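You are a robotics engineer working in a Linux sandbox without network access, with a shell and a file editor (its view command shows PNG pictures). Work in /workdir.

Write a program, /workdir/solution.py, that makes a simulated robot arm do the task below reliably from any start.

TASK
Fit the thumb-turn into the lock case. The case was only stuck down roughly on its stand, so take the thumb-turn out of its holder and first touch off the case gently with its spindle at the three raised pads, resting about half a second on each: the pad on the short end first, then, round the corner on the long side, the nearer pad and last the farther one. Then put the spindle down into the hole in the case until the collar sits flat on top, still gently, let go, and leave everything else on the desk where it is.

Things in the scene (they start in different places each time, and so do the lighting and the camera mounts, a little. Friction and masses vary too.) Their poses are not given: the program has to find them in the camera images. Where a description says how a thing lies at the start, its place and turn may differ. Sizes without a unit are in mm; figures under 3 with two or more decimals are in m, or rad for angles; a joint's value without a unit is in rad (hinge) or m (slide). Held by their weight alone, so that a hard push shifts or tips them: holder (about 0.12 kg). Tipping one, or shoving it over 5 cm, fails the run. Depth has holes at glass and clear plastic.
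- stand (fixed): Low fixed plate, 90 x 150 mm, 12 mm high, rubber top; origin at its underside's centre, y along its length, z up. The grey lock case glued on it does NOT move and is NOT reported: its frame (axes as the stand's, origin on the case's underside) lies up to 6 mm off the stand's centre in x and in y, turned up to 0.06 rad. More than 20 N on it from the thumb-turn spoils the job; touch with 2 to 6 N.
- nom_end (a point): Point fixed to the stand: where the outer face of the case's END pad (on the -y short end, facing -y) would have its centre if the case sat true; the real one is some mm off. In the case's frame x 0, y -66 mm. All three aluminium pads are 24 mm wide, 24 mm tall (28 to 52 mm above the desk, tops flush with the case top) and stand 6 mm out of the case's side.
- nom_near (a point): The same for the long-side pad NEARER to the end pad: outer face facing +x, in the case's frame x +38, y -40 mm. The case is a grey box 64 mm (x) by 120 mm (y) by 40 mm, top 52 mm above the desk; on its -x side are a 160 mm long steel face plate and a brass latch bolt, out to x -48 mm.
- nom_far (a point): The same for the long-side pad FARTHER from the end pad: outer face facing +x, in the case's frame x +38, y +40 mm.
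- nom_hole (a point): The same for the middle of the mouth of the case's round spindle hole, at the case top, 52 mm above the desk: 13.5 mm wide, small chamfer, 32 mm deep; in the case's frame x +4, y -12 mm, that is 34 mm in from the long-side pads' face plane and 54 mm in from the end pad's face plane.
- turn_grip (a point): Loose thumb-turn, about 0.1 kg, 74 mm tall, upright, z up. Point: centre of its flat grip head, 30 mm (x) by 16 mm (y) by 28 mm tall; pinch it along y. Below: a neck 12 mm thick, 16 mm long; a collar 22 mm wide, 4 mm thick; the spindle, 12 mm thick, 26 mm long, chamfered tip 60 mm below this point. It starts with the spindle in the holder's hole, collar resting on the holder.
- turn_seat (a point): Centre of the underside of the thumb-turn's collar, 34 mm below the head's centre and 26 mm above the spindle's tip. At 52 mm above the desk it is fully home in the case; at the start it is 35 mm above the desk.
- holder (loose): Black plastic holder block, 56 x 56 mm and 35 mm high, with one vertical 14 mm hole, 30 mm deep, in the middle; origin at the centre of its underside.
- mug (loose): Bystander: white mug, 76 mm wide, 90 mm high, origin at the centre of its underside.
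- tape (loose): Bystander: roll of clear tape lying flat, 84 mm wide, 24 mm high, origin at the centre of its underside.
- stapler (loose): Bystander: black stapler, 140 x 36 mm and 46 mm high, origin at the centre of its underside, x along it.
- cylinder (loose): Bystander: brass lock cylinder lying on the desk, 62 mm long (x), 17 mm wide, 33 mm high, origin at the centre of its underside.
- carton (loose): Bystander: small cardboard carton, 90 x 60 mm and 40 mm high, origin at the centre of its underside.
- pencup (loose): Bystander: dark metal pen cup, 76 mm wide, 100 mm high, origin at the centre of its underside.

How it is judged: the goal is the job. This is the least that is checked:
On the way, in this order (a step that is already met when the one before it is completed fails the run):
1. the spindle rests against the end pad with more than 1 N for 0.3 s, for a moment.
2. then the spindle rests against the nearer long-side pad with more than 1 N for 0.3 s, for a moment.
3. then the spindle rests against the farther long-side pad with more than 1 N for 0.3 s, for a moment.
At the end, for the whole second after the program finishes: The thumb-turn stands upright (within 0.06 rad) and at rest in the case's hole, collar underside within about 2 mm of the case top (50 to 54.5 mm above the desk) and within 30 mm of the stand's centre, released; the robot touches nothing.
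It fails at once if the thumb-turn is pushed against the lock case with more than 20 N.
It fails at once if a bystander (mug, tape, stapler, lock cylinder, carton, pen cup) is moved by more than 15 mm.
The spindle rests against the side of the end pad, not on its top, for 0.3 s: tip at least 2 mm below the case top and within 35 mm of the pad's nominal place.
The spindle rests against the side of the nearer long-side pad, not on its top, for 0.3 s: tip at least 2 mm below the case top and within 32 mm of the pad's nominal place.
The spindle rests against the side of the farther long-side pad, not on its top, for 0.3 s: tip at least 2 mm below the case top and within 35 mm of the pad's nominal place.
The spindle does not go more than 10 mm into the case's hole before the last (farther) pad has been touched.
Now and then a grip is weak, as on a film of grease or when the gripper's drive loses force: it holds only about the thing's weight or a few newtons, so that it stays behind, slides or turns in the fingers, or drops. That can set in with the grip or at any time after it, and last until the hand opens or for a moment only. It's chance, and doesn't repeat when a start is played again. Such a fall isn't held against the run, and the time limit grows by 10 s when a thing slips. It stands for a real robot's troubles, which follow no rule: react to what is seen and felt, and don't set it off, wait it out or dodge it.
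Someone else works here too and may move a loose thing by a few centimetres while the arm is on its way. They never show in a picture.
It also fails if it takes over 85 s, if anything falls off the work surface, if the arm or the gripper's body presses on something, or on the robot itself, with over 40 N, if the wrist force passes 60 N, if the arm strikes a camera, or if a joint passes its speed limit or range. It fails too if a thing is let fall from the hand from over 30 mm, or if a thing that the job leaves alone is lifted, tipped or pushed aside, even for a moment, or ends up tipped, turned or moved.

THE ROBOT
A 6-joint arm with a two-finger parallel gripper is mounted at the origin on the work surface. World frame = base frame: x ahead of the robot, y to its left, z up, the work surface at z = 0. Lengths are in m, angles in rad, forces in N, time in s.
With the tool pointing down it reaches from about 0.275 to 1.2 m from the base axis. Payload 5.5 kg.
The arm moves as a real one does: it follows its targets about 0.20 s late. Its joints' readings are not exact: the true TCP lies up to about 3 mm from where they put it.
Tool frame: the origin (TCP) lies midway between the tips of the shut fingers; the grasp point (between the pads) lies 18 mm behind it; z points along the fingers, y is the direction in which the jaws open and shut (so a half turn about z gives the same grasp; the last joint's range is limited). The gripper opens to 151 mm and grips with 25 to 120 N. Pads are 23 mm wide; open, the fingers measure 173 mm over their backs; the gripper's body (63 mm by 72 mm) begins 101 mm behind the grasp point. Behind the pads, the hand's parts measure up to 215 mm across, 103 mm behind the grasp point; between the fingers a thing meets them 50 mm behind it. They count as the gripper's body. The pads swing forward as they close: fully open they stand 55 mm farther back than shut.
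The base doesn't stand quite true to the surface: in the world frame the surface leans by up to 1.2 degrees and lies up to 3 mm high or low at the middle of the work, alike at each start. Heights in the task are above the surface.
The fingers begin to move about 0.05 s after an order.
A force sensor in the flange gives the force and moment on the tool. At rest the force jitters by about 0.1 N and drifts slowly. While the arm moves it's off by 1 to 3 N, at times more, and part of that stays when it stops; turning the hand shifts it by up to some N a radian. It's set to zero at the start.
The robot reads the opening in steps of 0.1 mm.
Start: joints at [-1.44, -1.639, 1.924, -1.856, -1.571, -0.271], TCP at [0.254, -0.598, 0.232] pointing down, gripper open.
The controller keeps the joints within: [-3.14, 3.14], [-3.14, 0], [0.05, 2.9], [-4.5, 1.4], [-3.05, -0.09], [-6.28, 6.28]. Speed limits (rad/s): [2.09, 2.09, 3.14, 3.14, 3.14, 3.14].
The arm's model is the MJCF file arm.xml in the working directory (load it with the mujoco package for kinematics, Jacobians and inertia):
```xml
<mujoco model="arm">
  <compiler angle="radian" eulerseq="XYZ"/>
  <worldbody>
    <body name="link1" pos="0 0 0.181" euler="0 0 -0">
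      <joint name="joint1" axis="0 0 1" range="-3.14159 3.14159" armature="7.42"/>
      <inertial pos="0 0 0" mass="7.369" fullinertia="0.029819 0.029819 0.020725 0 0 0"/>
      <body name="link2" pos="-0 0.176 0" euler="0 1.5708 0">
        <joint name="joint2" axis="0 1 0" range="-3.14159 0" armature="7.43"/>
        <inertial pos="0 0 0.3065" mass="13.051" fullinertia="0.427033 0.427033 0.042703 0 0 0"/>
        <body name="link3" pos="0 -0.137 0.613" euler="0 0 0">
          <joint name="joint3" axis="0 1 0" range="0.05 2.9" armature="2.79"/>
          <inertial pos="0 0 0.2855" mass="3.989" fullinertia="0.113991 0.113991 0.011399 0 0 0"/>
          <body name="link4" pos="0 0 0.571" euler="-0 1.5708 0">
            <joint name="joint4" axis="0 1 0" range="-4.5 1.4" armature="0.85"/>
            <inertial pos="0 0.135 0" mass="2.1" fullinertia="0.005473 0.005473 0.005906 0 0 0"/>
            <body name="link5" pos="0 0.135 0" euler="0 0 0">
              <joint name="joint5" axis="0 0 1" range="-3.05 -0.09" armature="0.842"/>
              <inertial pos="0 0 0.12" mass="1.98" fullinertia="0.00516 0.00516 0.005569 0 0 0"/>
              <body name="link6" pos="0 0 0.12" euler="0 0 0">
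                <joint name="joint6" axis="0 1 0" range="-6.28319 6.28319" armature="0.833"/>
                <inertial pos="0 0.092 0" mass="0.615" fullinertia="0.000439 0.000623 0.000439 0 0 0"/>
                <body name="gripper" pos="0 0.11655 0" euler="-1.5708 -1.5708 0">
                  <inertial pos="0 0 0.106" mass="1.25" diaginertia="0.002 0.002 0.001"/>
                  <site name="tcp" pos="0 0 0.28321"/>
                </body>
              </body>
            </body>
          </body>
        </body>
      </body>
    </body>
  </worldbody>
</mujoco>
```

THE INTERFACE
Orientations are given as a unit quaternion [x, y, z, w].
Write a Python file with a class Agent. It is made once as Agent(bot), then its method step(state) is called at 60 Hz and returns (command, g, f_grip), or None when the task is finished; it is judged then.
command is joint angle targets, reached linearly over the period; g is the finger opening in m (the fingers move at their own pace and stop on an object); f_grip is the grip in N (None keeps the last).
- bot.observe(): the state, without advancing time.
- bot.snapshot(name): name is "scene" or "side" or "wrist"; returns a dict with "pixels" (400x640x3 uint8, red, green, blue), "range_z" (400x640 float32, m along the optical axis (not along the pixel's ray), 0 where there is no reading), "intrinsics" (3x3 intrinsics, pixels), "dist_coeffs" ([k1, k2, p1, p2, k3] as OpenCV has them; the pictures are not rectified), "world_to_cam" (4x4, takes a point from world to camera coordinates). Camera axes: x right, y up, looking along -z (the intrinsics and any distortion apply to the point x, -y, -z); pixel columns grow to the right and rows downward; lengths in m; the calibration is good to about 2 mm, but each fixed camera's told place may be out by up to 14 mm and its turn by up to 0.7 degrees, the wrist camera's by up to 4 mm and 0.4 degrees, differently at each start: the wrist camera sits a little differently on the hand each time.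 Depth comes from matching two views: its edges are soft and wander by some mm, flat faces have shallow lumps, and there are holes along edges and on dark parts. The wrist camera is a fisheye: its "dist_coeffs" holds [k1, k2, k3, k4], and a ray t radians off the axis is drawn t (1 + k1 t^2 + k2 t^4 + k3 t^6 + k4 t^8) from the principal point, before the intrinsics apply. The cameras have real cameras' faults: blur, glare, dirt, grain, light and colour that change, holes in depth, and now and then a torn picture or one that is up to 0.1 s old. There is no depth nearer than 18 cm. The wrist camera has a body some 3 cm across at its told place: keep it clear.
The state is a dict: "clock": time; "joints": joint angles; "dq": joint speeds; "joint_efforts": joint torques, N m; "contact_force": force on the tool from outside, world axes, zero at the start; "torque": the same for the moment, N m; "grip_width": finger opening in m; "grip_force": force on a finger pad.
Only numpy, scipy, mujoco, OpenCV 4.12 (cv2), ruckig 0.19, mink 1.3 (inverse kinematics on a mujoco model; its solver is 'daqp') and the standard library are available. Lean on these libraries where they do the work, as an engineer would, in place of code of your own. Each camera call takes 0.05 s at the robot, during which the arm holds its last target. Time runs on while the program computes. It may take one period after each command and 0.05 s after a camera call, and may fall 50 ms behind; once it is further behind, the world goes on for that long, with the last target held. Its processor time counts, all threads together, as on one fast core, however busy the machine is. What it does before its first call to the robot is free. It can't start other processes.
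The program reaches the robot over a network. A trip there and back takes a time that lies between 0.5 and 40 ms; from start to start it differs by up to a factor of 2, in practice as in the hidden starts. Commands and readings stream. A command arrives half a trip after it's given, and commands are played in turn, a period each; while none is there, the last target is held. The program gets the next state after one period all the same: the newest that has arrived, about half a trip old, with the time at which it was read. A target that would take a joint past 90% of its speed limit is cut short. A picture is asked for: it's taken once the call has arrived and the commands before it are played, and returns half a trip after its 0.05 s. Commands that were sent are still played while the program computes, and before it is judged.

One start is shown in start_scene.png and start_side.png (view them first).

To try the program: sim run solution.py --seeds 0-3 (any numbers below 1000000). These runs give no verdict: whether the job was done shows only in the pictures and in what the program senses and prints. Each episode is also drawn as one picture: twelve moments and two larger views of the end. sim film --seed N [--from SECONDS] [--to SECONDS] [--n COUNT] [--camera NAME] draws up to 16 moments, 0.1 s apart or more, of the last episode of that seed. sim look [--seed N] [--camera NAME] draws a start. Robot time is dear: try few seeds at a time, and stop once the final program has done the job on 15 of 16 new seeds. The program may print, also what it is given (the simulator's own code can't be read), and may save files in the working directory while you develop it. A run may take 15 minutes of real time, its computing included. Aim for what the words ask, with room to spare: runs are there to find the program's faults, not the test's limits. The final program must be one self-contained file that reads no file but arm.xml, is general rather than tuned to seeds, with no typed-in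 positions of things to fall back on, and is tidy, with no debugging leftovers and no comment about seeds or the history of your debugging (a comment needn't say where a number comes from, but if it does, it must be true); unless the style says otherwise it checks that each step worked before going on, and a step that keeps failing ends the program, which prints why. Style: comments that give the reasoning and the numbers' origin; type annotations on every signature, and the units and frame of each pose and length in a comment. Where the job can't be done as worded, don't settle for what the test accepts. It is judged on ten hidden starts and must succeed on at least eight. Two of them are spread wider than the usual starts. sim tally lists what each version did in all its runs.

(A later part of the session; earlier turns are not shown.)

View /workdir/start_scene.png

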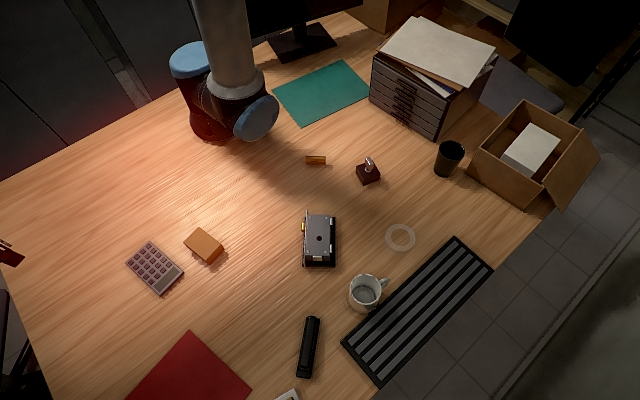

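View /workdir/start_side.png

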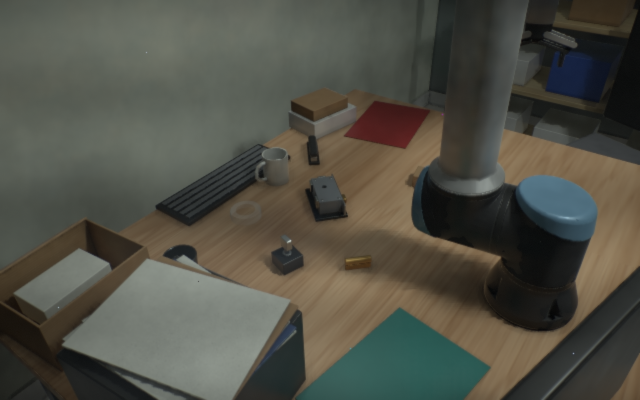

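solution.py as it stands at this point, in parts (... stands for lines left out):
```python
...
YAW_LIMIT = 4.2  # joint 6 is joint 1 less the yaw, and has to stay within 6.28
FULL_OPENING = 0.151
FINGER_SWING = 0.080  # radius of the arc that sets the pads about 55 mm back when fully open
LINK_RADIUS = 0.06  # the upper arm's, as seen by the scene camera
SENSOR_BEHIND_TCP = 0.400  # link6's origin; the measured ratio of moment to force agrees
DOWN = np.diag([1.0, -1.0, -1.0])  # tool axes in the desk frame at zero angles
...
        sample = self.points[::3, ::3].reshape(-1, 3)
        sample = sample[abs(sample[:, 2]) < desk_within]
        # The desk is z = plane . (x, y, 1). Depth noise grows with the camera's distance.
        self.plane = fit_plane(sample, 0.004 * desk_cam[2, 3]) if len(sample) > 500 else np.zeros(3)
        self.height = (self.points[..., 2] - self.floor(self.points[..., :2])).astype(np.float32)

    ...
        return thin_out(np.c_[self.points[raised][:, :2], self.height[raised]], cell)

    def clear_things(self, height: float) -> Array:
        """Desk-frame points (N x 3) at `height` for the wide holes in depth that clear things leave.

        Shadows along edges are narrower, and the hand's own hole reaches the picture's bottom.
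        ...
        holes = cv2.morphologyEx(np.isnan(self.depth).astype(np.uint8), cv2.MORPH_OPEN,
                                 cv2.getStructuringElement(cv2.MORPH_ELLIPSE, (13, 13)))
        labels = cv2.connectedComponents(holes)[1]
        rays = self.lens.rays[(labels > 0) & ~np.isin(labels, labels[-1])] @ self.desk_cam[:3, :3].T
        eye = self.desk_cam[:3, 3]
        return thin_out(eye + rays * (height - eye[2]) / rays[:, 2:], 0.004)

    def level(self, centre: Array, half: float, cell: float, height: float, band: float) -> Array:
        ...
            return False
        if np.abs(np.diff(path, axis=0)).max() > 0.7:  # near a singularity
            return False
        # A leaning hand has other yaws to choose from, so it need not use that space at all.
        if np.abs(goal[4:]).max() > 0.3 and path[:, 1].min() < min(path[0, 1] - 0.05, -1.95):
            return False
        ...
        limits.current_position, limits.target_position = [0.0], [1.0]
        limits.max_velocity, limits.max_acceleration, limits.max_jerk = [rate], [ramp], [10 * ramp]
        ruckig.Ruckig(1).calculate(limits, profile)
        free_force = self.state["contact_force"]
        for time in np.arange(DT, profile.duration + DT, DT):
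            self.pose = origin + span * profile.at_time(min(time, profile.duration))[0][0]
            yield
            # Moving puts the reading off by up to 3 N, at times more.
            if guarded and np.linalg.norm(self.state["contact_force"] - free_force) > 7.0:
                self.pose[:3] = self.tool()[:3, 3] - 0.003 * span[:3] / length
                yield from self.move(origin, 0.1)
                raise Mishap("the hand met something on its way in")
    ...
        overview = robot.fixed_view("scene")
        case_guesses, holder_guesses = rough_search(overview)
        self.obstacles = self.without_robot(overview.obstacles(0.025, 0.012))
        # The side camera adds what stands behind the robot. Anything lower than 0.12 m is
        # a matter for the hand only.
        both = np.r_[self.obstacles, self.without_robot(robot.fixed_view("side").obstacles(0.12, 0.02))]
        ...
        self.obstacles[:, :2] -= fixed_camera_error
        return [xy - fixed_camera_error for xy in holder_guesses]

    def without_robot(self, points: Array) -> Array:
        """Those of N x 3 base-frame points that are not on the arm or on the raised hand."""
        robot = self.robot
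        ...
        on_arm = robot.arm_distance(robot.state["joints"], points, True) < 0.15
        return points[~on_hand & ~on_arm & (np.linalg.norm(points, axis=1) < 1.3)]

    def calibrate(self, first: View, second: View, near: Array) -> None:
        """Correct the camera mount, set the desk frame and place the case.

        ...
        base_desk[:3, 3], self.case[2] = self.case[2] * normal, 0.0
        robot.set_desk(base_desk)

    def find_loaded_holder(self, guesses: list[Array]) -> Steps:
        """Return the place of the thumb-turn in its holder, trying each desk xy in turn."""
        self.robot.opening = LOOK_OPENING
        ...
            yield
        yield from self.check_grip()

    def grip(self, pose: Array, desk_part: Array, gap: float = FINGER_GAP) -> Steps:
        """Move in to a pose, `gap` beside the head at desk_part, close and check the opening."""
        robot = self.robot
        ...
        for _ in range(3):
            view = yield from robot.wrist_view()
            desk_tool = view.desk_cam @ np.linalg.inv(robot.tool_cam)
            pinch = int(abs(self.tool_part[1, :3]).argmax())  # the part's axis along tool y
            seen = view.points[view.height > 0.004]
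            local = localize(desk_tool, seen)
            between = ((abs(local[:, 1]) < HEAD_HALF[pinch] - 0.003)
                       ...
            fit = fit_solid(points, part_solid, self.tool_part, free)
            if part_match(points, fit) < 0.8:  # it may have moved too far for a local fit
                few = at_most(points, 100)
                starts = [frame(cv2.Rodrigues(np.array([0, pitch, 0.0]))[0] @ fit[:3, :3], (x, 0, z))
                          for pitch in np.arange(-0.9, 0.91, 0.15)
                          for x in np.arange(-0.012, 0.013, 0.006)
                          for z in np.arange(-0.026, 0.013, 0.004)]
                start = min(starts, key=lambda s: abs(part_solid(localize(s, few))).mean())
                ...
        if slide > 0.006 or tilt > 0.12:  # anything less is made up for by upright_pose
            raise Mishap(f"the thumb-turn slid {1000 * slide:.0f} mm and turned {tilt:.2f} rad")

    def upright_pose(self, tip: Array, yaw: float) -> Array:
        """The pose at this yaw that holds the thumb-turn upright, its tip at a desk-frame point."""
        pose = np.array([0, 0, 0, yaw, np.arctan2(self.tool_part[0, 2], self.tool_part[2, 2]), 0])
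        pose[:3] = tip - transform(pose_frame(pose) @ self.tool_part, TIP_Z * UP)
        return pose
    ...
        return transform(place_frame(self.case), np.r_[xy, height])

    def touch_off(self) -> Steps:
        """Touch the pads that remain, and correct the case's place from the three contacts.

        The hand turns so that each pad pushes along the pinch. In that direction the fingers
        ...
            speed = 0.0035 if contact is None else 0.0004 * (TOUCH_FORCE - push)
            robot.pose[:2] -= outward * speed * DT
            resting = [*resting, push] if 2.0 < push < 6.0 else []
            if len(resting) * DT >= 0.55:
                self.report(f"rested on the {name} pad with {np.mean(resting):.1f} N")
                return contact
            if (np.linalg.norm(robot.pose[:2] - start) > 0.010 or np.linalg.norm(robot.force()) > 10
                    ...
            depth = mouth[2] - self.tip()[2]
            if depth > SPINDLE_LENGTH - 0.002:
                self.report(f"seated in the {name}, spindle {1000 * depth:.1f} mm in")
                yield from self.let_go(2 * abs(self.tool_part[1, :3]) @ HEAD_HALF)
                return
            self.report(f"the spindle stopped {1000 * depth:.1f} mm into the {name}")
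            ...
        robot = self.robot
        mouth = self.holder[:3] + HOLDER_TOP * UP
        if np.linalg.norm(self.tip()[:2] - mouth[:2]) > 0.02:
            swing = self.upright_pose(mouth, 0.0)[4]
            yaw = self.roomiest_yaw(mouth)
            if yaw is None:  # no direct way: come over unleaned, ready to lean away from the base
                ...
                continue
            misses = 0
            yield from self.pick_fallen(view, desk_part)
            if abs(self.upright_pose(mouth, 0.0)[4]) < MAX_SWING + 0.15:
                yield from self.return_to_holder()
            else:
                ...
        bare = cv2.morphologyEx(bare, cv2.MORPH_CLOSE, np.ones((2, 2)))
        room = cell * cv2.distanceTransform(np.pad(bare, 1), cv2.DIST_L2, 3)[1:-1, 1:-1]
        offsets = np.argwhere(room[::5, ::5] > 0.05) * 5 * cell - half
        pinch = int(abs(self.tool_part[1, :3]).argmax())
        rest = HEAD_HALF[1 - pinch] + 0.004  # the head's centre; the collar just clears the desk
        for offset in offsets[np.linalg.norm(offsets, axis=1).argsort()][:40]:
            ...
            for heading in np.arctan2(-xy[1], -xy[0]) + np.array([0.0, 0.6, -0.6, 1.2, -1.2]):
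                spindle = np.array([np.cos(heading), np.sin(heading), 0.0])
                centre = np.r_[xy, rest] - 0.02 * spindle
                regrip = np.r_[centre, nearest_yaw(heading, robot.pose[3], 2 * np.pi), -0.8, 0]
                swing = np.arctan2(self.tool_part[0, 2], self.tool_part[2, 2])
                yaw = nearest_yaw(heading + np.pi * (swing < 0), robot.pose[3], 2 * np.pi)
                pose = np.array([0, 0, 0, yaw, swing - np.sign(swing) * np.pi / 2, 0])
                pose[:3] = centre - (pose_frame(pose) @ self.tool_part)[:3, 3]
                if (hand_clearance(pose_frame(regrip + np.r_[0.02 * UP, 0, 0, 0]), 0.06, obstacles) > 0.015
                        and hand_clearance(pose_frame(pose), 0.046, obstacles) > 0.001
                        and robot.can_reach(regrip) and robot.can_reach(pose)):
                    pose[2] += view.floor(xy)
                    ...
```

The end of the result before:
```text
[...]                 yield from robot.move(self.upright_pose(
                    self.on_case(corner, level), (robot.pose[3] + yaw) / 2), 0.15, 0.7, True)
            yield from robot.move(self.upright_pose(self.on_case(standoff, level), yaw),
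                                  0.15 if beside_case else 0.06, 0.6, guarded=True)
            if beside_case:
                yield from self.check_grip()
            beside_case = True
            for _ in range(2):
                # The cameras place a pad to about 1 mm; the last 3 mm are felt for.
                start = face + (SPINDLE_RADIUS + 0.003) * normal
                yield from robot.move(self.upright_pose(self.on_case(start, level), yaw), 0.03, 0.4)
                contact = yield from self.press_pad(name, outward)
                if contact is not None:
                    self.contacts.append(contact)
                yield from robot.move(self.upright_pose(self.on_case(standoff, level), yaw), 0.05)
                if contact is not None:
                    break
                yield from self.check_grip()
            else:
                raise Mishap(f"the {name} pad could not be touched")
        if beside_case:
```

```bash
cd /workdir; cat > dev/t_all.py <<'E'
import sys,glob,pickle,time;sys.path.insert(0,'.')
from solution import *
import solution
np.set_printoptions(precision=3,suppress=True,linewidth=170)
Ls={};seen=set()
def L(a): return Ls.setdefault(a['cam'],None) or Ls.__setitem__(a['cam'],Lens(a)) or Ls[a['cam']]
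for f in sorted(glob.glob('data/r_*')):
    D=pickle.load(open(f,'rb'));S=D['shots'];W=[a for a in S[1:] if a['cam']=='wrist']
    if len(W)<5: continue
    case=W[3]['case'];key=tuple(case[:2].round(2))
    if key in seen: continue
    seen.add(key)
    c,h=rough_search(View(L(S[1]),S[1]['range_z'],np.linalg.inv(S[1]['world_to_cam']),.045))
    out=[]
    for a in W[:2]:
        v=View(L(a),a['range_z'],a['tool']@a['tool_cam'],.018);sc,p=find_case(v,c[0]);lv=v.level(p,.1,.001,CASE_TOP,.0035)
        out.append(correlate(lv,.001,case_outline,.082,.005,p[3]).max()-correlate(lv,.001,case_outline,.082,.005,p[3]+np.pi).max())
        lv=v.level(c[0],.142,.0041,CASE_TOP,.0035);Y=np.arange(0,2*np.pi,.007/.082);Sx=np.array([correlate(lv,.0041,case_outline,.082,.008,y).max() for y in Y]);k=np.cos(Y-case[3])>0
        out.append(Sx[k].max()-Sx[~k].max())
    a=W[2];v=View(L(a),a['range_z'],a['tool']@a['tool_cam'],.018)
    Lg=np.array(D['log']);k=(Lg[:,0]>19.5)&(Lg[:,0]<22.5)
    print(case[:2],'guess err',1e3*(h[0]-(c[0]-case[:2])-W[3]['holder'][:2]),'flip',np.array(out),'plane',v.plane[:2],'dF %.1f'%np.linalg.norm(np.ptp(Lg[k,7:10],axis=0)))
E
python dev/t_all.py; sed -i 's/0.004 \* desk_cam\[2, 3\]/0.003 * desk_cam[2, 3]/' solution.py;  python dev/t_all.py | sed 's/.*plane//' | paste - - - -
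```

```text
[ 0.45  -0.002] guess err [-1.069 -3.651] flip [0.171 0.094 0.25  0.12 ] plane [0.002 0.   ] dF 3.9
[ 0.609 -0.116] guess err [ 2.944 -3.799] flip [0.153 0.109 0.23  0.122] plane [ 0.001 -0.001] dF 4.2
[ 0.645 -0.163] guess err [ 5.65 -3.84] flip [0.182 0.104 0.247 0.084] plane [-0.     0.001] dF 8.2
[ 0.613 -0.013] guess err [ 3.238 -7.169] flip [0.185 0.103 0.24  0.111] plane [ 0.    -0.001] dF 5.0
[0.471 0.031] guess err [-4.392  1.087] flip [0.188 0.1   0.262 0.149] plane [ 0.002 -0.   ] dF 5.4
[0.484 0.026] guess err [ 3.051 -2.315] flip [0.169 0.109 0.224 0.153] plane [0.002 0.   ] dF 12.4
[ 0.433 -0.022] guess err [-1.576 -3.156] flip [0.169 0.141 0.244 0.121] plane [0.002 0.001] dF 8.8
[0.611 0.112] guess err [2.379 0.499] flip [0.161 0.09  0.244 0.133] plane [-0.004 -0.001] dF 4.7
[ 0.419 -0.245] guess err [ 1.719 -2.45 ] flip [0.158 0.076 0.247 0.113] plane [-0.002  0.003] dF 5.0
[0.578 0.085] guess err [ 1.453 -1.295] flip [0.189 0.097 0.251 0.129] plane [-0.001 -0.001] dF 10.6
[ 0.478 -0.036] guess err [ 1.086 -3.505] flip [0.177 0.134 0.24  0.176] plane [-0.001  0.   ] dF 6.9
[0.596 0.029] guess err [0.386 0.947] flip [0.181 0.104 0.213 0.11 ] plane [-0.001 -0.001] dF 5.5
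[ 0.509 -0.17 ] guess err [-2.246  0.155] flip [0.174 0.085 0.247 0.144] plane [-0.001  0.002] dF 7.5
[ 0.561 -0.054] guess err [0.87  0.699] flip [0.159 0.11  0.236 0.134] plane [-0.001 -0.   ] dF 4.2
[ 0.486 -0.184] guess err [ 1.512 -4.88 ] flip [0.17  0.126 0.241 0.121] plane [-0.001  0.002] dF 4.8
[ 0.524 -0.181] guess err [ 2.581 -1.867] flip [0.157 0.092 0.225 0.099] plane [-0.001  0.001] dF 4.6
[ 0.629 -0.01 ] guess err [-0.966 -0.974] flip [0.171 0.118 0.248 0.168] plane [-0.002  0.001] dF 5.3
[ 0.522 -0.081] guess err [-0.986 -3.207] flip [0.189 0.102 0.268 0.143] plane [-0.001  0.001] dF 5.0
[ 0.623 -0.105] guess err [ 2.251 -0.324] flip [0.152 0.082 0.231 0.156] plane [-0.002  0.   ] dF 4.8
[0.47  0.085] guess err [-1.609  1.68 ] flip [0.176 0.091 0.234 0.114] plane [-0.001 -0.002] dF 5.3
 [0.002 0.   ] dF 3.9	 [ 0.001 -0.   ] dF 4.2	 [-0.     0.001] dF 8.2	 [ 0.    -0.001] dF 5.0
 [0.002 0.   ] dF 5.4	 [0.002 0.   ] dF 12.4	 [0.002 0.001] dF 8.8	 [-0.005 -0.001] dF 4.7
 [-0.001  0.003] dF 5.0	 [-0.001 -0.001] dF 10.6	 [-0.  0.] dF 6.9	 [-0.001 -0.001] dF 5.5
 [-0.001  0.002] dF 7.5	 [-0.001 -0.   ] dF 4.2	 [-0.001  0.002] dF 4.8	 [-0.001  0.001] dF 4.6
 [-0.003  0.001] dF 5.3	 [-0.001  0.001] dF 5.0	 [-0.002  0.   ] dF 4.8	 [-0.001 -0.002] dF 5.3
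```

```bash
cd /workdir; cat dev/ed.py - > /tmp/e.py <<'E'
between("        # The side camera adds what stands","    def without_robot(",'''        # The side camera adds what stands behind the robot. Below 0.12 m only the hand comes near.
        behind = self.without_robot(robot.fixed_view("side").obstacles(0.12, 0.02))
        robot.tall_things = np.r_[self.obstacles[self.obstacles[:, 2] > 0.12], behind]
        self.obstacles = self.obstacles[self.obstacles[:, 2] < 0.35]  # the rest is stray depth
        yield
        for guess in case_guesses * 2:
            view = yield from self.look_at(guess, [-np.pi / 2], 0.16)
            first = yield from self.sight(view, lambda v: find_case(v, guess), 0.55)
            if first is None:
                continue
            view = yield from self.look_at(first[1], [np.pi / 2], robot.pose[2])
            second = yield from self.sight(view, lambda v: find_case(v, first[1]), 0.55)
            if second is not None and self.calibrate(first[0], second[0], first[1]):
                fixed_camera_error = guess - self.case[:2]
                self.obstacles[:, :2] -= fixed_camera_error
                return [xy - fixed_camera_error for xy in holder_guesses]
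        raise Failure("the lock case was not found in the same place from two sides")

''')
between("    def calibrate(","    def find_loaded_holder(",'''    def calibrate(self, first: View, second: View, near: Array) -> bool:
        """Correct the camera mount, set the desk frame and place the case; False if in doubt.

        A mount error turns with the hand, so two views half a turn apart err in opposite
        directions: their mean is the truth, and half their difference is the error.
        near is the case's rough place. Until now the desk frame is the base frame.
        """
        robot = self.robot
        views = (first, second)
        tool_cam = robot.tool_cam.copy()
        tools = [view.desk_cam @ np.linalg.inv(tool_cam) for view in views]  # base_tool
        normal = first.normal() + second.normal()
        normal /= np.linalg.norm(normal)
        tilt_error = np.cross(second.normal(), normal) @ tools[1][:3, :3]  # tool frame
        tool_cam[:3, :3] = cv2.Rodrigues(tilt_error)[0] @ tool_cam[:3, :3]
        # An error along the tool's axis does not turn with the hand; the fingertips show it.
        seen = [(view.lens.rays * view.depth[..., None]).reshape(-1, 3) for view in views]
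        tool_cam[2, 3] -= np.mean([fingertip_z(transform(tool_cam, points)) for points in seen])

        base_desk = frame(cv2.Rodrigues(np.cross(UP, normal))[0], np.zeros(3))
        tools = [np.linalg.inv(base_desk) @ tool for tool in tools]  # now desk_tool
        places = [find_case(View(view.lens, view.depth, tool @ tool_cam, 0.018), near)[1]
                  for view, tool in zip(views, tools)]
        places[1][3] += 2 * np.pi * round((places[0][3] - places[1][3]) / (2 * np.pi))
        error = (places[1] - places[0]) / 2
        if np.linalg.norm(error[:2]) > 0.009 or abs(error[3]) > 0.04:  # beyond the mount's play
            return False
        tool_cam[:2, 3] -= error[:2] @ tools[1][:2, :2]
        self.case = (places[0] + places[1]) / 2
        base_desk[:3, 3], self.case[2] = self.case[2] * normal, 0.0
        robot.tool_cam = tool_cam
        robot.set_desk(base_desk)
        return True

''')
rep('''            # Moving puts the reading off by up to 3 N, at times more.
            if guarded and np.linalg.norm(self.state["contact_force"] - free_force) > 7.0:
''','''            if guarded and np.linalg.norm(self.state["contact_force"] - free_force) > bump:
''')
rep('''        free_force = self.state["contact_force"]
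''','''        free_force = self.state["contact_force"]
        bump = 7.0 + 4.0 * angle  # moving puts the reading off by 3 N or so, turning by more
''')
rep("Touch the pads that remain, and correct the case's place from the three contacts.","Touch the pads that remain, noting where the spindle meets each.")
rep("            if len(resting) * DT >= 0.55:\n","            if len(resting) * DT >= 0.4:  # the arm's lag in leaving adds about 0.2 s\n")
rep('"""Desk-frame points (N x 3) at `height` for the wide holes in depth that clear things leave.','"""Desk-frame points (N x 3) at `height` for the wide holes that clear things leave.')
rep('''        rays = self.lens.rays[(labels > 0) & ~np.isin(labels, labels[-1])] @ self.desk_cam[:3, :3].T
        eye = self.desk_cam[:3, 3]
''','''        clear = (labels > 0) & ~np.isin(labels, labels[-1])
        eye, rays = self.desk_cam[:3, 3], self.lens.rays[clear] @ self.desk_cam[:3, :3].T
''')
rep('''                starts = [frame(cv2.Rodrigues(np.array([0, pitch, 0.0]))[0] @ fit[:3, :3], (x, 0, z))
                          for pitch in np.arange(-0.9, 0.91, 0.15)
''','''                turns = Rotation.from_rotvec(np.outer(np.arange(-0.9, 0.91, 0.15), [0, 1, 0]))
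                starts = [frame(rotation @ self.tool_part[:3, :3], (x, 0, z))
                          for rotation in turns.as_matrix()
''')
rep('''                if (hand_clearance(pose_frame(regrip + np.r_[0.02 * UP, 0, 0, 0]), 0.06, obstacles) > 0.015
''','''                if (hand_clearance(pose_frame(regrip), LOOK_OPENING, obstacles) > 0.015
''')
rep('''                regrip = np.r_[centre, nearest_yaw(heading, robot.pose[3], 2 * np.pi), -0.8, 0]
                swing = np.arctan2(self.tool_part[0, 2], self.tool_part[2, 2])
''','''                yaw = nearest_yaw(heading, robot.pose[3], 2 * np.pi)
                regrip = np.r_[centre + 0.02 * UP, yaw, -np.pi / 4, 0]  # roughly, the next grip
''')
rep("hand_clearance(pose_frame(pose), 0.046, obstacles)","hand_clearance(pose_frame(pose), LOOK_OPENING, obstacles)")
rep('''        pinch = int(abs(self.tool_part[1, :3]).argmax())
        rest =''','''        pinch, swing = self.pinch_axis(), self.swing()
        rest =''')
rep('''pinch = int(abs(self.tool_part[1, :3]).argmax())  # the part's axis along tool y''',"pinch = self.pinch_axis()")
rep("pose = np.array([0, 0, 0, yaw, np.arctan2(self.tool_part[0, 2], self.tool_part[2, 2]), 0])","pose = np.array([0, 0, 0, yaw, self.swing(), 0])")
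rep("swing = self.upright_pose(mouth, 0.0)[4]","swing = self.swing()")
rep("abs(self.upright_pose(mouth, 0.0)[4]) <","abs(self.swing()) <")
rep("self.let_go(2 * abs(self.tool_part[1, :3]) @ HEAD_HALF)","self.let_go(2 * HEAD_HALF[self.pinch_axis()])")
rep("    def upright_pose(",'''    def pinch_axis(self) -> int:
        """The part's axis that lies along tool y: 1 normally, 0 if it was picked up lying flat."""
        return int(abs(self.tool_part[1, :3]).argmax())

    def swing(self) -> float:
        """The angle from tool z to the spindle, positive towards the camera."""
        return float(np.arctan2(self.tool_part[0, 2], self.tool_part[2, 2]))

    def upright_pose(''')
rep("LINK_RADIUS = 0.06  # the upper arm's, as seen by the scene camera","LINK_RADIUS = 0.06  # about the upper arm's, as the fixed cameras see it")
rep("# A leaning hand has other yaws to choose from, so it need not use that space at all.","# A leaning hand has other yaws to choose from, so it keeps the upper arm within\n        # 0.38 rad behind the vertical, rather than trust what was seen back there.")
rep("gap: float = FINGER_GAP) -> Steps:","gap: float = FINGER_GAP) -> Steps:")
save()
E
python /tmp/e.py; awk 'length>100{print FILENAME": "FNR}' solution.py; sed -n '/^    def press_pad/,$p' solution.py
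cat solution.py dev/hook.py > dev/mv.py; cat >> dev/mv.py <<'E'
def flh(s,g):
    h=yield from _A.find_loaded_holder(s,g);d=np.array([.03,.02,0,.3]) if h[0]>.5 else np.array([-.01,-.035,0,-.3]);s.holder+=d;return h+d
Agent.find_loaded_holder=flh
def inject(s,st,r):
    if len(s.contacts)==1 and s.tool_part is not None:
        s.drop=(s.drop or 0)+1
        if 40<s.drop<=43: return r[0],.0168,r[2]
    return r
E
sim run dev/mv.py --seeds 41,42
```

```text
    def press_pad(self, name: str, outward: Array) -> Steps:
        """Rest the spindle on a pad; return its desk xy at first contact, or None on a miss.

        outward is the pad's unit normal, desk xy.
        """
        robot = self.robot
        yield from robot.tare()
        lever = SENSOR_BEHIND_TCP + robot.pose[2] - self.tip()[2] - TOUCH_DEPTH / 2
        start = robot.pose[:2].copy()
        contact, resting = None, []
        for _ in range(round(4.0 / DT)):
            push = robot.side_force(lever) @ outward
            if push < 0.3:
                contact = None
            elif contact is None:
                contact = self.tip()[:2]
            # Arm and fingers give about 3.5 N/mm sideways, so the 0.2 s of lag at 3.5 mm/s
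            # carries the force close to its target; a slow servo does the rest.
            speed = 0.0035 if contact is None else 0.0004 * (TOUCH_FORCE - push)
            robot.pose[:2] -= outward * speed * DT
            resting = [*resting, push] if 2.0 < push < 6.0 else []
            if len(resting) * DT >= 0.4:  # the arm's lag in leaving adds about 0.2 s
                self.report(f"rested on the {name} pad with {np.mean(resting):.1f} N")
                return contact
            if (np.linalg.norm(robot.pose[:2] - start) > 0.010 or np.linalg.norm(robot.force()) > 10
                    or robot.state["grip_force"] < LEAST_GRIP):
                break
            yield
        return None

    def touched_hole(self) -> Array:
        """The hole's mouth in the desk frame, from the three contacts."""
        end, near, far = self.contacts
        x_seen, y_seen = turn(self.case[3]).T
        yaw = self.case[3] - np.arctan2((far - near) @ x_seen, (far - near) @ y_seen)
        x_axis, y_axis = turn(yaw).T
        # Each contact lies a spindle's radius outside its pad's face.
        x = near @ x_axis - SPINDLE_RADIUS - (PADS[1][1][0] - HOLE[0])
        y = end @ y_axis + SPINDLE_RADIUS + (HOLE[1] - PADS[0][1][1])
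        mouth = np.r_[x * x_axis + y * y_axis, CASE_TOP]
        if np.linalg.norm(mouth - self.on_case(HOLE, CASE_TOP)) > 0.004:
            self.contacts = []
            raise Mishap("the touches and the camera disagree about the hole")
        return mouth

    # Putting the spindle into a hole

    def fit_into_case(self) -> Steps:
        """Carry the thumb-turn over the hole that the touches gave, seat it and let go."""
        robot = self.robot
        mouth = self.touched_hole()
        yaw = nearest_yaw(self.case[3] + np.pi / 2, robot.pose[3], np.pi)
        if np.linalg.norm(self.tip() - mouth) > 0.09:  # coming from the holder, not the far pad
            yield from self.travel(self.upright_pose(mouth + CARRY_GAP * UP, yaw))
        yield from self.measure_in_hand()
        yield from robot.move(self.upright_pose(np.r_[self.tip()[:2], mouth[2] + 0.012], yaw), 0.1)
        yield from robot.move(self.upright_pose(mouth + 0.012 * UP, yaw), 0.15, 0.7, guarded=True)
        yield from self.insert(mouth, "case")

    def insert(self, mouth: Array, name: str) -> Steps:
        """From over or inside a hole's mouth (desk frame), seat the thumb-turn and let go."""
        robot = self.robot
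        yaw = robot.pose[3]
        # The chamfers catch about 2 mm. Further tries go along tool x first, where the
        # spindle's place is only seen, while along y the fingers centre it.
        for offset in ((0, 0), (0, 0), (1, 0), (-1, 0), (0, 1), (0, -1), (2, 0), (-2, 0)):
            yield from self.measure_in_hand()
            if self.tip()[2] > mouth[2]:
                aim = mouth + np.r_[turn(yaw) @ offset * 0.0025, 0.0025]
                yield from robot.move(self.upright_pose(aim, yaw), 0.04, 0.4)
            yield from self.press_down(mouth[2])
            yield from self.measure_in_hand()  # in a weak grip the hand can sink on its own
            depth = mouth[2] - self.tip()[2]
            if depth > SPINDLE_LENGTH - 0.002:
                self.report(f"seated in the {name}, spindle {1000 * depth:.1f} mm in")
                yield from self.let_go(2 * HEAD_HALF[self.pinch_axis()])
                return
            self.report(f"the spindle stopped {1000 * depth:.1f} mm into the {name}")
            yield from robot.shift((max(depth, 0.0) + 0.008) * UP, 0.05, 0.4)
        raise Failure(f"the spindle does not go into the {name}'s hole")

    def press_down(self, mouth_z: float) -> Steps:
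        """Lower the spindle, giving way sideways, until it stops or is as deep as it can be.

        The arm gives only about 10 N/mm vertically and lags by 0.2 s, so it goes slowly
        wherever contact is due: at the mouth, and before the collar lands.
        """
        robot = self.robot
        yield from robot.tare()
        force, depths, touching = np.zeros(3), [], False
        for _ in range(round(12.0 / DT)):
            force += 0.4 * (robot.force() - force)  # takes the edge off the jitter
            depth = mouth_z - self.tip()[2]
            sent = depth + robot.tool()[2, 3] - robot.pose[2]  # the commanded depth
            if force[2] > 1.0 and not touching:
                robot.pose[2] += max(sent - depth - 0.0003, 0.0)  # take back what the arm lags by
            touching = force[2] > (0.6 if touching else 1.0)
            if touching:
                speed = 0.0002 * (TOUCH_FORCE - force[2])
            elif sent < 0.004:
                speed = 0.004
            else:
                speed = 0.010 if sent < SPINDLE_LENGTH - 0.0015 else 0.0013
            robot.pose[2] -= speed * DT
            robot.pose[:2] += 0.0006 * DT * (force[:2] - np.clip(force[:2], -0.5, 0.5))
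            depths = [*depths, depth] if force[2] > 2.0 else []
            home = depth > SPINDLE_LENGTH - 0.0015
            patience = round((0.2 if home else 0.8) / DT)  # sliding down a chamfer is slow
            if len(depths) > patience and depths[-1] - depths[-patience] < 0.00015:
                return
            if depth > SPINDLE_LENGTH + 0.002:
                return
            yield

    def is_fitted(self) -> Steps:
        """Return whether the head is seen upright over the hole, at the seated height."""
        self.robot.opening = LOOK_OPENING
        mouth = self.on_case(HOLE, CASE_TOP)
        view = yield from self.look_at(mouth, self.robot.pose[3] + QUARTER_TURNS, 0.16)
        found = yield from self.sight(view, lambda v: find_head(v, mouth, CASE_TOP), 0.45)
        return found is not None and np.linalg.norm(found[1][:2] - mouth[:2]) < 0.004

    # Recovery

    def return_to_holder(self) -> Steps:
        """Stand the held thumb-turn in the holder, however it sits in the fingers."""
        robot = self.robot
        mouth = self.holder[:3] + HOLDER_TOP * UP
        if np.linalg.norm(self.tip()[:2] - mouth[:2]) > 0.02:
            swing = self.swing()
            yaw = self.roomiest_yaw(mouth)
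            if yaw is None:  # no direct way: come over unleaned, ready to lean away from the base
                outward = np.arctan2(mouth[1], mouth[0]) + np.pi * (swing < 0)
                yield from self.travel(np.r_[robot.pose[:2], 0.16, robot.pose[3], 0, 0])
                yield from self.travel(
                    np.r_[mouth[:2], 0.16, nearest_yaw(outward, 0.0, 2 * np.pi), 0, 0])
                yaw = self.roomiest_yaw(mouth)
            if yaw is None:
                raise Failure("there is no room to put the thumb-turn back in its holder")
            # The holder may have been moved meanwhile; look for it from where no finger hides it.
            back = np.zeros(2) if swing > 0.4 else turn(yaw) @ [0.04, 0.0]
            yield from self.travel(self.upright_pose(mouth + np.r_[-back, CARRY_GAP], yaw))
            view = yield from self.measure_in_hand()
            self.holder = self.locate_holder(view, self.holder)
            mouth = self.holder[:3] + HOLDER_TOP * UP
            yield from robot.move(self.upright_pose(mouth + 0.012 * UP, yaw), 0.1, 0.5, True)
        yield from self.insert(mouth, "holder")

    def roomiest_yaw(self, mouth: Array) -> float | None:
        """A yaw, near the present one, with room to seat the part at mouth (desk frame)."""
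        robot = self.robot
        others = self.obstacles[np.linalg.norm(self.obstacles[:, :2] - mouth[:2], axis=1) > 0.045]
        options = []
        for yaw in robot.pose[3] + np.arange(-8, 9) * np.pi / 8:
            pose = self.upright_pose(mouth - SPINDLE_LENGTH * UP, yaw)
            room = hand_clearance(pose_frame(pose), LOOK_OPENING, others)
            if room > 0.005 and abs(yaw) < YAW_LIMIT:
                options.append((0.005 * abs(yaw - robot.pose[3]) - min(room, 0.04), yaw, pose))
        for _, yaw, pose in sorted(options, key=lambda option: option[0]):
            if robot.can_reach(pose) and robot.can_reach(pose + np.r_[0.1 * UP, 0, 0, 0]):
                return yaw
        return None

    def recover(self) -> Steps:
        """Find the thumb-turn after it left the hand, and return its place in the holder.

        Returns None if it has dropped into the case's hole after the last pad was touched.
        """
        robot = self.robot
        mouth = self.on_case(HOLE, CASE_TOP)
        misses = 0
        for _ in range(7):
            yield from robot.shift(max(0.11 - robot.pose[2], 0.0) * UP, 0.2, 1.0)
            if misses == 0 and np.linalg.norm(self.last_held[:2] - self.holder[:2]) < 0.05:
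                robot.opening, height, ahead = LOOK_OPENING, 0.15, 0.055
            else:  # wide open, the fingers are out of the picture; each miss widens the view
                robot.opening, height, ahead = FULL_OPENING, 0.17 + 0.03 * misses, 0.02
            # After a miss, look from another side: the case may be hiding it.
            yaws = robot.pose[3] + (QUARTER_TURNS + np.pi / 2 if misses else QUARTER_TURNS)
            view = yield from self.look_at(self.last_held, yaws, height, ahead)
            score, head = find_head(view, self.holder, HOLDER_TOP)
            if score > 0.45:
                return head
            score, head = find_head(view, mouth, CASE_TOP)
            if score > 0.45 and np.linalg.norm(head[:2] - mouth[:2]) < 0.004:
                if len(self.contacts) < len(PADS):
                    raise Failure("the thumb-turn fell into the case before the pads were touched")
                return None
            desk_part = find_fallen(view, self.case, self.holder)
            if desk_part is None:
                misses += 1
                continue
            misses = 0
            yield from self.pick_fallen(view, desk_part)
            if abs(self.swing()) < MAX_SWING + 0.15:
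                yield from self.return_to_holder()
            else:
                yield from self.lay_down(view, desk_part)
        raise Failure("the thumb-turn was lost and could not be brought back")

    def surroundings(self, view: View, desk_part: Array) -> Array:
        """Obstacle points (desk frame) around a fallen thumb-turn, in detail close to it."""
        near = np.r_[view.obstacles(0.005, 0.004), view.clear_things(TAPE_TOP)]
        near = near[(near[:, 2] < 0.125)  # higher points are the fingers
                    & (np.linalg.norm(near[:, :2] - desk_part[:2, 3], axis=1) < 0.12)]
        lifted = near + view.floor(desk_part[:2, 3]) * UP
        distance = np.linalg.norm(self.obstacles[:, :2] - desk_part[:2, 3], axis=1)
        return np.r_[near[part_solid(localize(desk_part, lifted)) > 0.005],
                     self.obstacles[(distance > 0.09) & (distance < 0.6)]]

    def plan_fallen_grip(self, view: View, desk_part: Array) -> tuple[Array, float]:
        """A pose that grips a fallen thumb-turn, and the gap that each finger has room for.

        A lying part has to swing through a right angle. The hand takes about half of that
        by leaning over the head end now, and the rest by leaning the other way at the holder.
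        Where it cannot lean, any grip will do, and lay_down turns the part round first.
        """
        robot = self.robot
        floor = view.floor(desk_part[:2, 3]) * UP
        obstacles = self.surroundings(view, desk_part)
        close = obstacles[np.linalg.norm(obstacles - desk_part[:3, 3], axis=1) < 0.06]
        pinch = int(abs(desk_part[2, :2]).argmin())  # the head's more level axis
        spindle = desk_part[:3, 2]
        face = np.zeros((14 * 14, 3))  # a grid over the head's pinched section, part frame
        grid = np.dstack(np.meshgrid(*2 * [np.linspace(-0.93, 0.93, 14)])).reshape(-1, 2)
        face[:, [1 - pinch, 2]] = grid * HEAD_HALF[[1 - pinch, 2]]
        face = transform(desk_part, face)
        options = []
        for y in (desk_part[:3, pinch], -desk_part[:3, pinch]):
            for swing in np.linspace(-2, 2, 21) * MAX_SWING:  # from tool z to the spindle
                z = Rotation.from_rotvec(-swing * y).apply(spindle)
                lean = np.arccos(-z[2])
                if lean > 0.95:
                    continue
                # With a negative swing the camera sees less of the part and of the holder.
                cost = (max(lean, abs(swing)) + 0.4 * (swing < -0.2)
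                        if abs(swing) < MAX_SWING + 0.01 else 5 + lean)
                for rise in np.arange(-0.010, 0.011, 0.002):  # of the TCP over the head's centre
                    tcp = desk_part[:3, 3] + 0.010 * np.sin(lean) * spindle + rise * UP
                    desk_tool = frame(np.c_[np.cross(y, z), y, z], tcp)
                    on_face = localize(desk_tool, face)
                    covered = np.mean((abs(on_face[:, 0]) < 0.0115) & (on_face[:, 2] < -0.001))
                    if covered > 0.25:
                        options += [(cost - covered - 40 * gap, desk_tool, gap)
                                    for gap in (0.007, 0.003)]
        out_of_reach: list[Array] = []
        for _, desk_tool, gap in sorted(options, key=lambda option: option[0]):
            rotation = desk_tool[:3, :3]
            if any(np.array_equal(rotation, tried) for tried in out_of_reach):
                continue
            opening = 2 * (HEAD_HALF[pinch] + gap)
            level_tool = frame(rotation, desk_tool[:3, 3] - floor)
            # Most options fail on what is close by, which is quicker to check.
            if all(hand_clearance(level_tool, opening, things) > 0.002
                   for things in (close, obstacles)):
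                pose = frame_pose(desk_tool, robot.pose[3])
                if robot.can_reach(pose):
                    return pose, gap
                out_of_reach.append(rotation)
        raise Failure("the fallen thumb-turn lies where the fingers cannot grip it")

    def pick_fallen(self, view: View, desk_part: Array) -> Steps:
        """Pick up the thumb-turn lying at desk_part."""
        robot = self.robot
        self.report("picking up the fallen thumb-turn")
        pose, gap = self.plan_fallen_grip(view, desk_part)
        part_tool = np.linalg.inv(desk_part) @ pose_frame(pose)
        robot.opening = LOOK_OPENING
        # Far enough back along the fingers for their tips to be above the case.
        approach = pose_frame(pose)[:3, 2]
        back = max(0.045, (pose[2] - CASE_TOP - 0.01) / approach[2])
        yield from self.travel(pose - np.r_[back * approach, 0, 0, 0])
        # The arm's errors change as the hand leans, so look again from here.
        view = yield from robot.wrist_view()
        points = view.points[view.height > 0.003]
        points = points[part_solid(localize(desk_part, points)) < 0.005]
        if len(points) < 100:
            raise Mishap("the fallen thumb-turn is no longer where it was seen")
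        fit = fit_solid(at_most(points, 600), part_solid, desk_part, range(3))
        yield from self.grip(frame_pose(fit @ part_tool, pose[3]), fit, gap)
        yield from robot.shift(0.05 * UP, 0.1, 0.4)
        yield from self.measure_in_hand()

    def lay_down(self, view: View, found_at: Array) -> Steps:
        """Lay the held thumb-turn on bare desk, pointing so that the hand can lean over it.

        view shows the desk around found_at, the desk_part it was picked from.
        """
        robot = self.robot
        self.report("laying the thumb-turn down the other way round")
        obstacles = self.surroundings(view, found_at)
        cell, half = 0.005, 0.2
        # Only desk that is seen counts as bare: clear things leave holes in the depth.
        bare = (view.level(found_at[:2, 3], half, cell, 0.0, 0.003) > 0).astype(np.uint8)
        bare = cv2.morphologyEx(bare, cv2.MORPH_CLOSE, np.ones((2, 2)))
        room = cell * cv2.distanceTransform(np.pad(bare, 1), cv2.DIST_L2, 3)[1:-1, 1:-1]
        offsets = np.argwhere(room[::5, ::5] > 0.05) * 5 * cell - half
        pinch, swing = self.pinch_axis(), self.swing()
        rest = HEAD_HALF[1 - pinch] + 0.004  # the head's centre; the collar just clears the desk
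        for offset in offsets[np.linalg.norm(offsets, axis=1).argsort()][:40]:
            xy = found_at[:2, 3] + offset
            # The spindle points at the base, or nearly, so that the hand will lean away from it.
            for heading in np.arctan2(-xy[1], -xy[0]) + np.array([0.0, 0.6, -0.6, 1.2, -1.2]):
                spindle = np.array([np.cos(heading), np.sin(heading), 0.0])
                centre = np.r_[xy, rest] - 0.02 * spindle
                yaw = nearest_yaw(heading, robot.pose[3], 2 * np.pi)
                regrip = np.r_[centre + 0.02 * UP, yaw, -np.pi / 4, 0]  # roughly, the next grip
                yaw = nearest_yaw(heading + np.pi * (swing < 0), robot.pose[3], 2 * np.pi)
                pose = np.array([0, 0, 0, yaw, swing - np.sign(swing) * np.pi / 2, 0])
                pose[:3] = centre - (pose_frame(pose) @ self.tool_part)[:3, 3]
                if (hand_clearance(pose_frame(regrip), LOOK_OPENING, obstacles) > 0.015
                        and hand_clearance(pose_frame(pose), LOOK_OPENING, obstacles) > 0.001
                        and robot.can_reach(regrip) and robot.can_reach(pose)):
                    pose[2] += view.floor(xy)
                    yield from self.travel(pose + np.r_[0.04 * UP, 0, 0, 0])
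                    yield from robot.move(pose, 0.06, 0.3, guarded=True)
                    yield from robot.settle()
                    yield from self.let_go(2 * HEAD_HALF[pinch])
                    return
        raise Failure("there is no free place to lay the thumb-turn down")
seed 41: ran (42.79 s, 0.4 s of it while the program computed)
  peaks (forces smoothed over 0.04 s; joint_speed as a share of its limit): {'wrist_N': 4.85, 'joint_speed': 0.71}
  printed:
      8.8 s  the thumb-turn has been moved by 36 mm
     20.1 s  rested on the end pad with 2.9 N
     25.5 s  rested on the near pad with 2.5 N
     29.9 s  rested on the far pad with 2.5 N
     30.8 s  touch-vision [-0.43 -0.01]
     39.4 s  seated in the case, spindle 26.6 mm in
     41.4 s  done: the thumb-turn is seated in the case
    data/r_1799214895.942.pkl scores 0.75 0.85 0.72 0.67 0.65 0.74 case [0.653 0.095 0.    0.41 ] holder [ 0.546  0.262 -0.     1.634] cam [  96.1  -20.7 -219.3] z -0.0035
    inhand (0.1 -13.2 0.01) (0.2 -13.3 0.01) (0.2 -10.9 0.00) (0.3 -10.7 0.00) (0.3 -10.6 0.00) (0.5 -10.6 0.00) (0.3 -10.6 0.00)
seed 42: ran (41.82 s, 0.39 s of it while the program computed)
  peaks (forces smoothed over 0.04 s; joint_speed as a share of its limit): {'wrist_N': 5.27, 'joint_speed': 0.71}
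  printed:
      8.5 s  the thumb-turn has been moved by 36 mm
     19.9 s  rested on the end pad with 2.9 N
     24.9 s  rested on the near pad with 3.0 N
     29.1 s  rested on the far pad with 3.0 N
     29.9 s  touch-vision [0.07 0.01]
     38.4 s  seated in the case, spindle 26.4 mm in
     40.5 s  done: the thumb-turn is seated in the case
    data/r_1799214895.407.pkl scores 0.75 0.86 0.70 0.45 0.66 0.74 case [ 0.486 -0.184  0.     0.19 ] holder [ 0.427  0.284 -0.    -0.14 ] cam [  99.8  -19.4 -221.9] z -0.0002
    inhand (0.7 -13.4 0.01) (0.8 -13.4 0.01) (0.8 -10.6 0.01) (1.1 -10.6 0.01) (0.8 -10.6 0.01) (1.1 -10.6 0.00) (1.0 -10.6 0.01)
seed 41 drawn, picture: /workdir/pics/film_46_41.png
seed 42 drawn, picture: /workdir/pics/film_46_42.png
2 run
```

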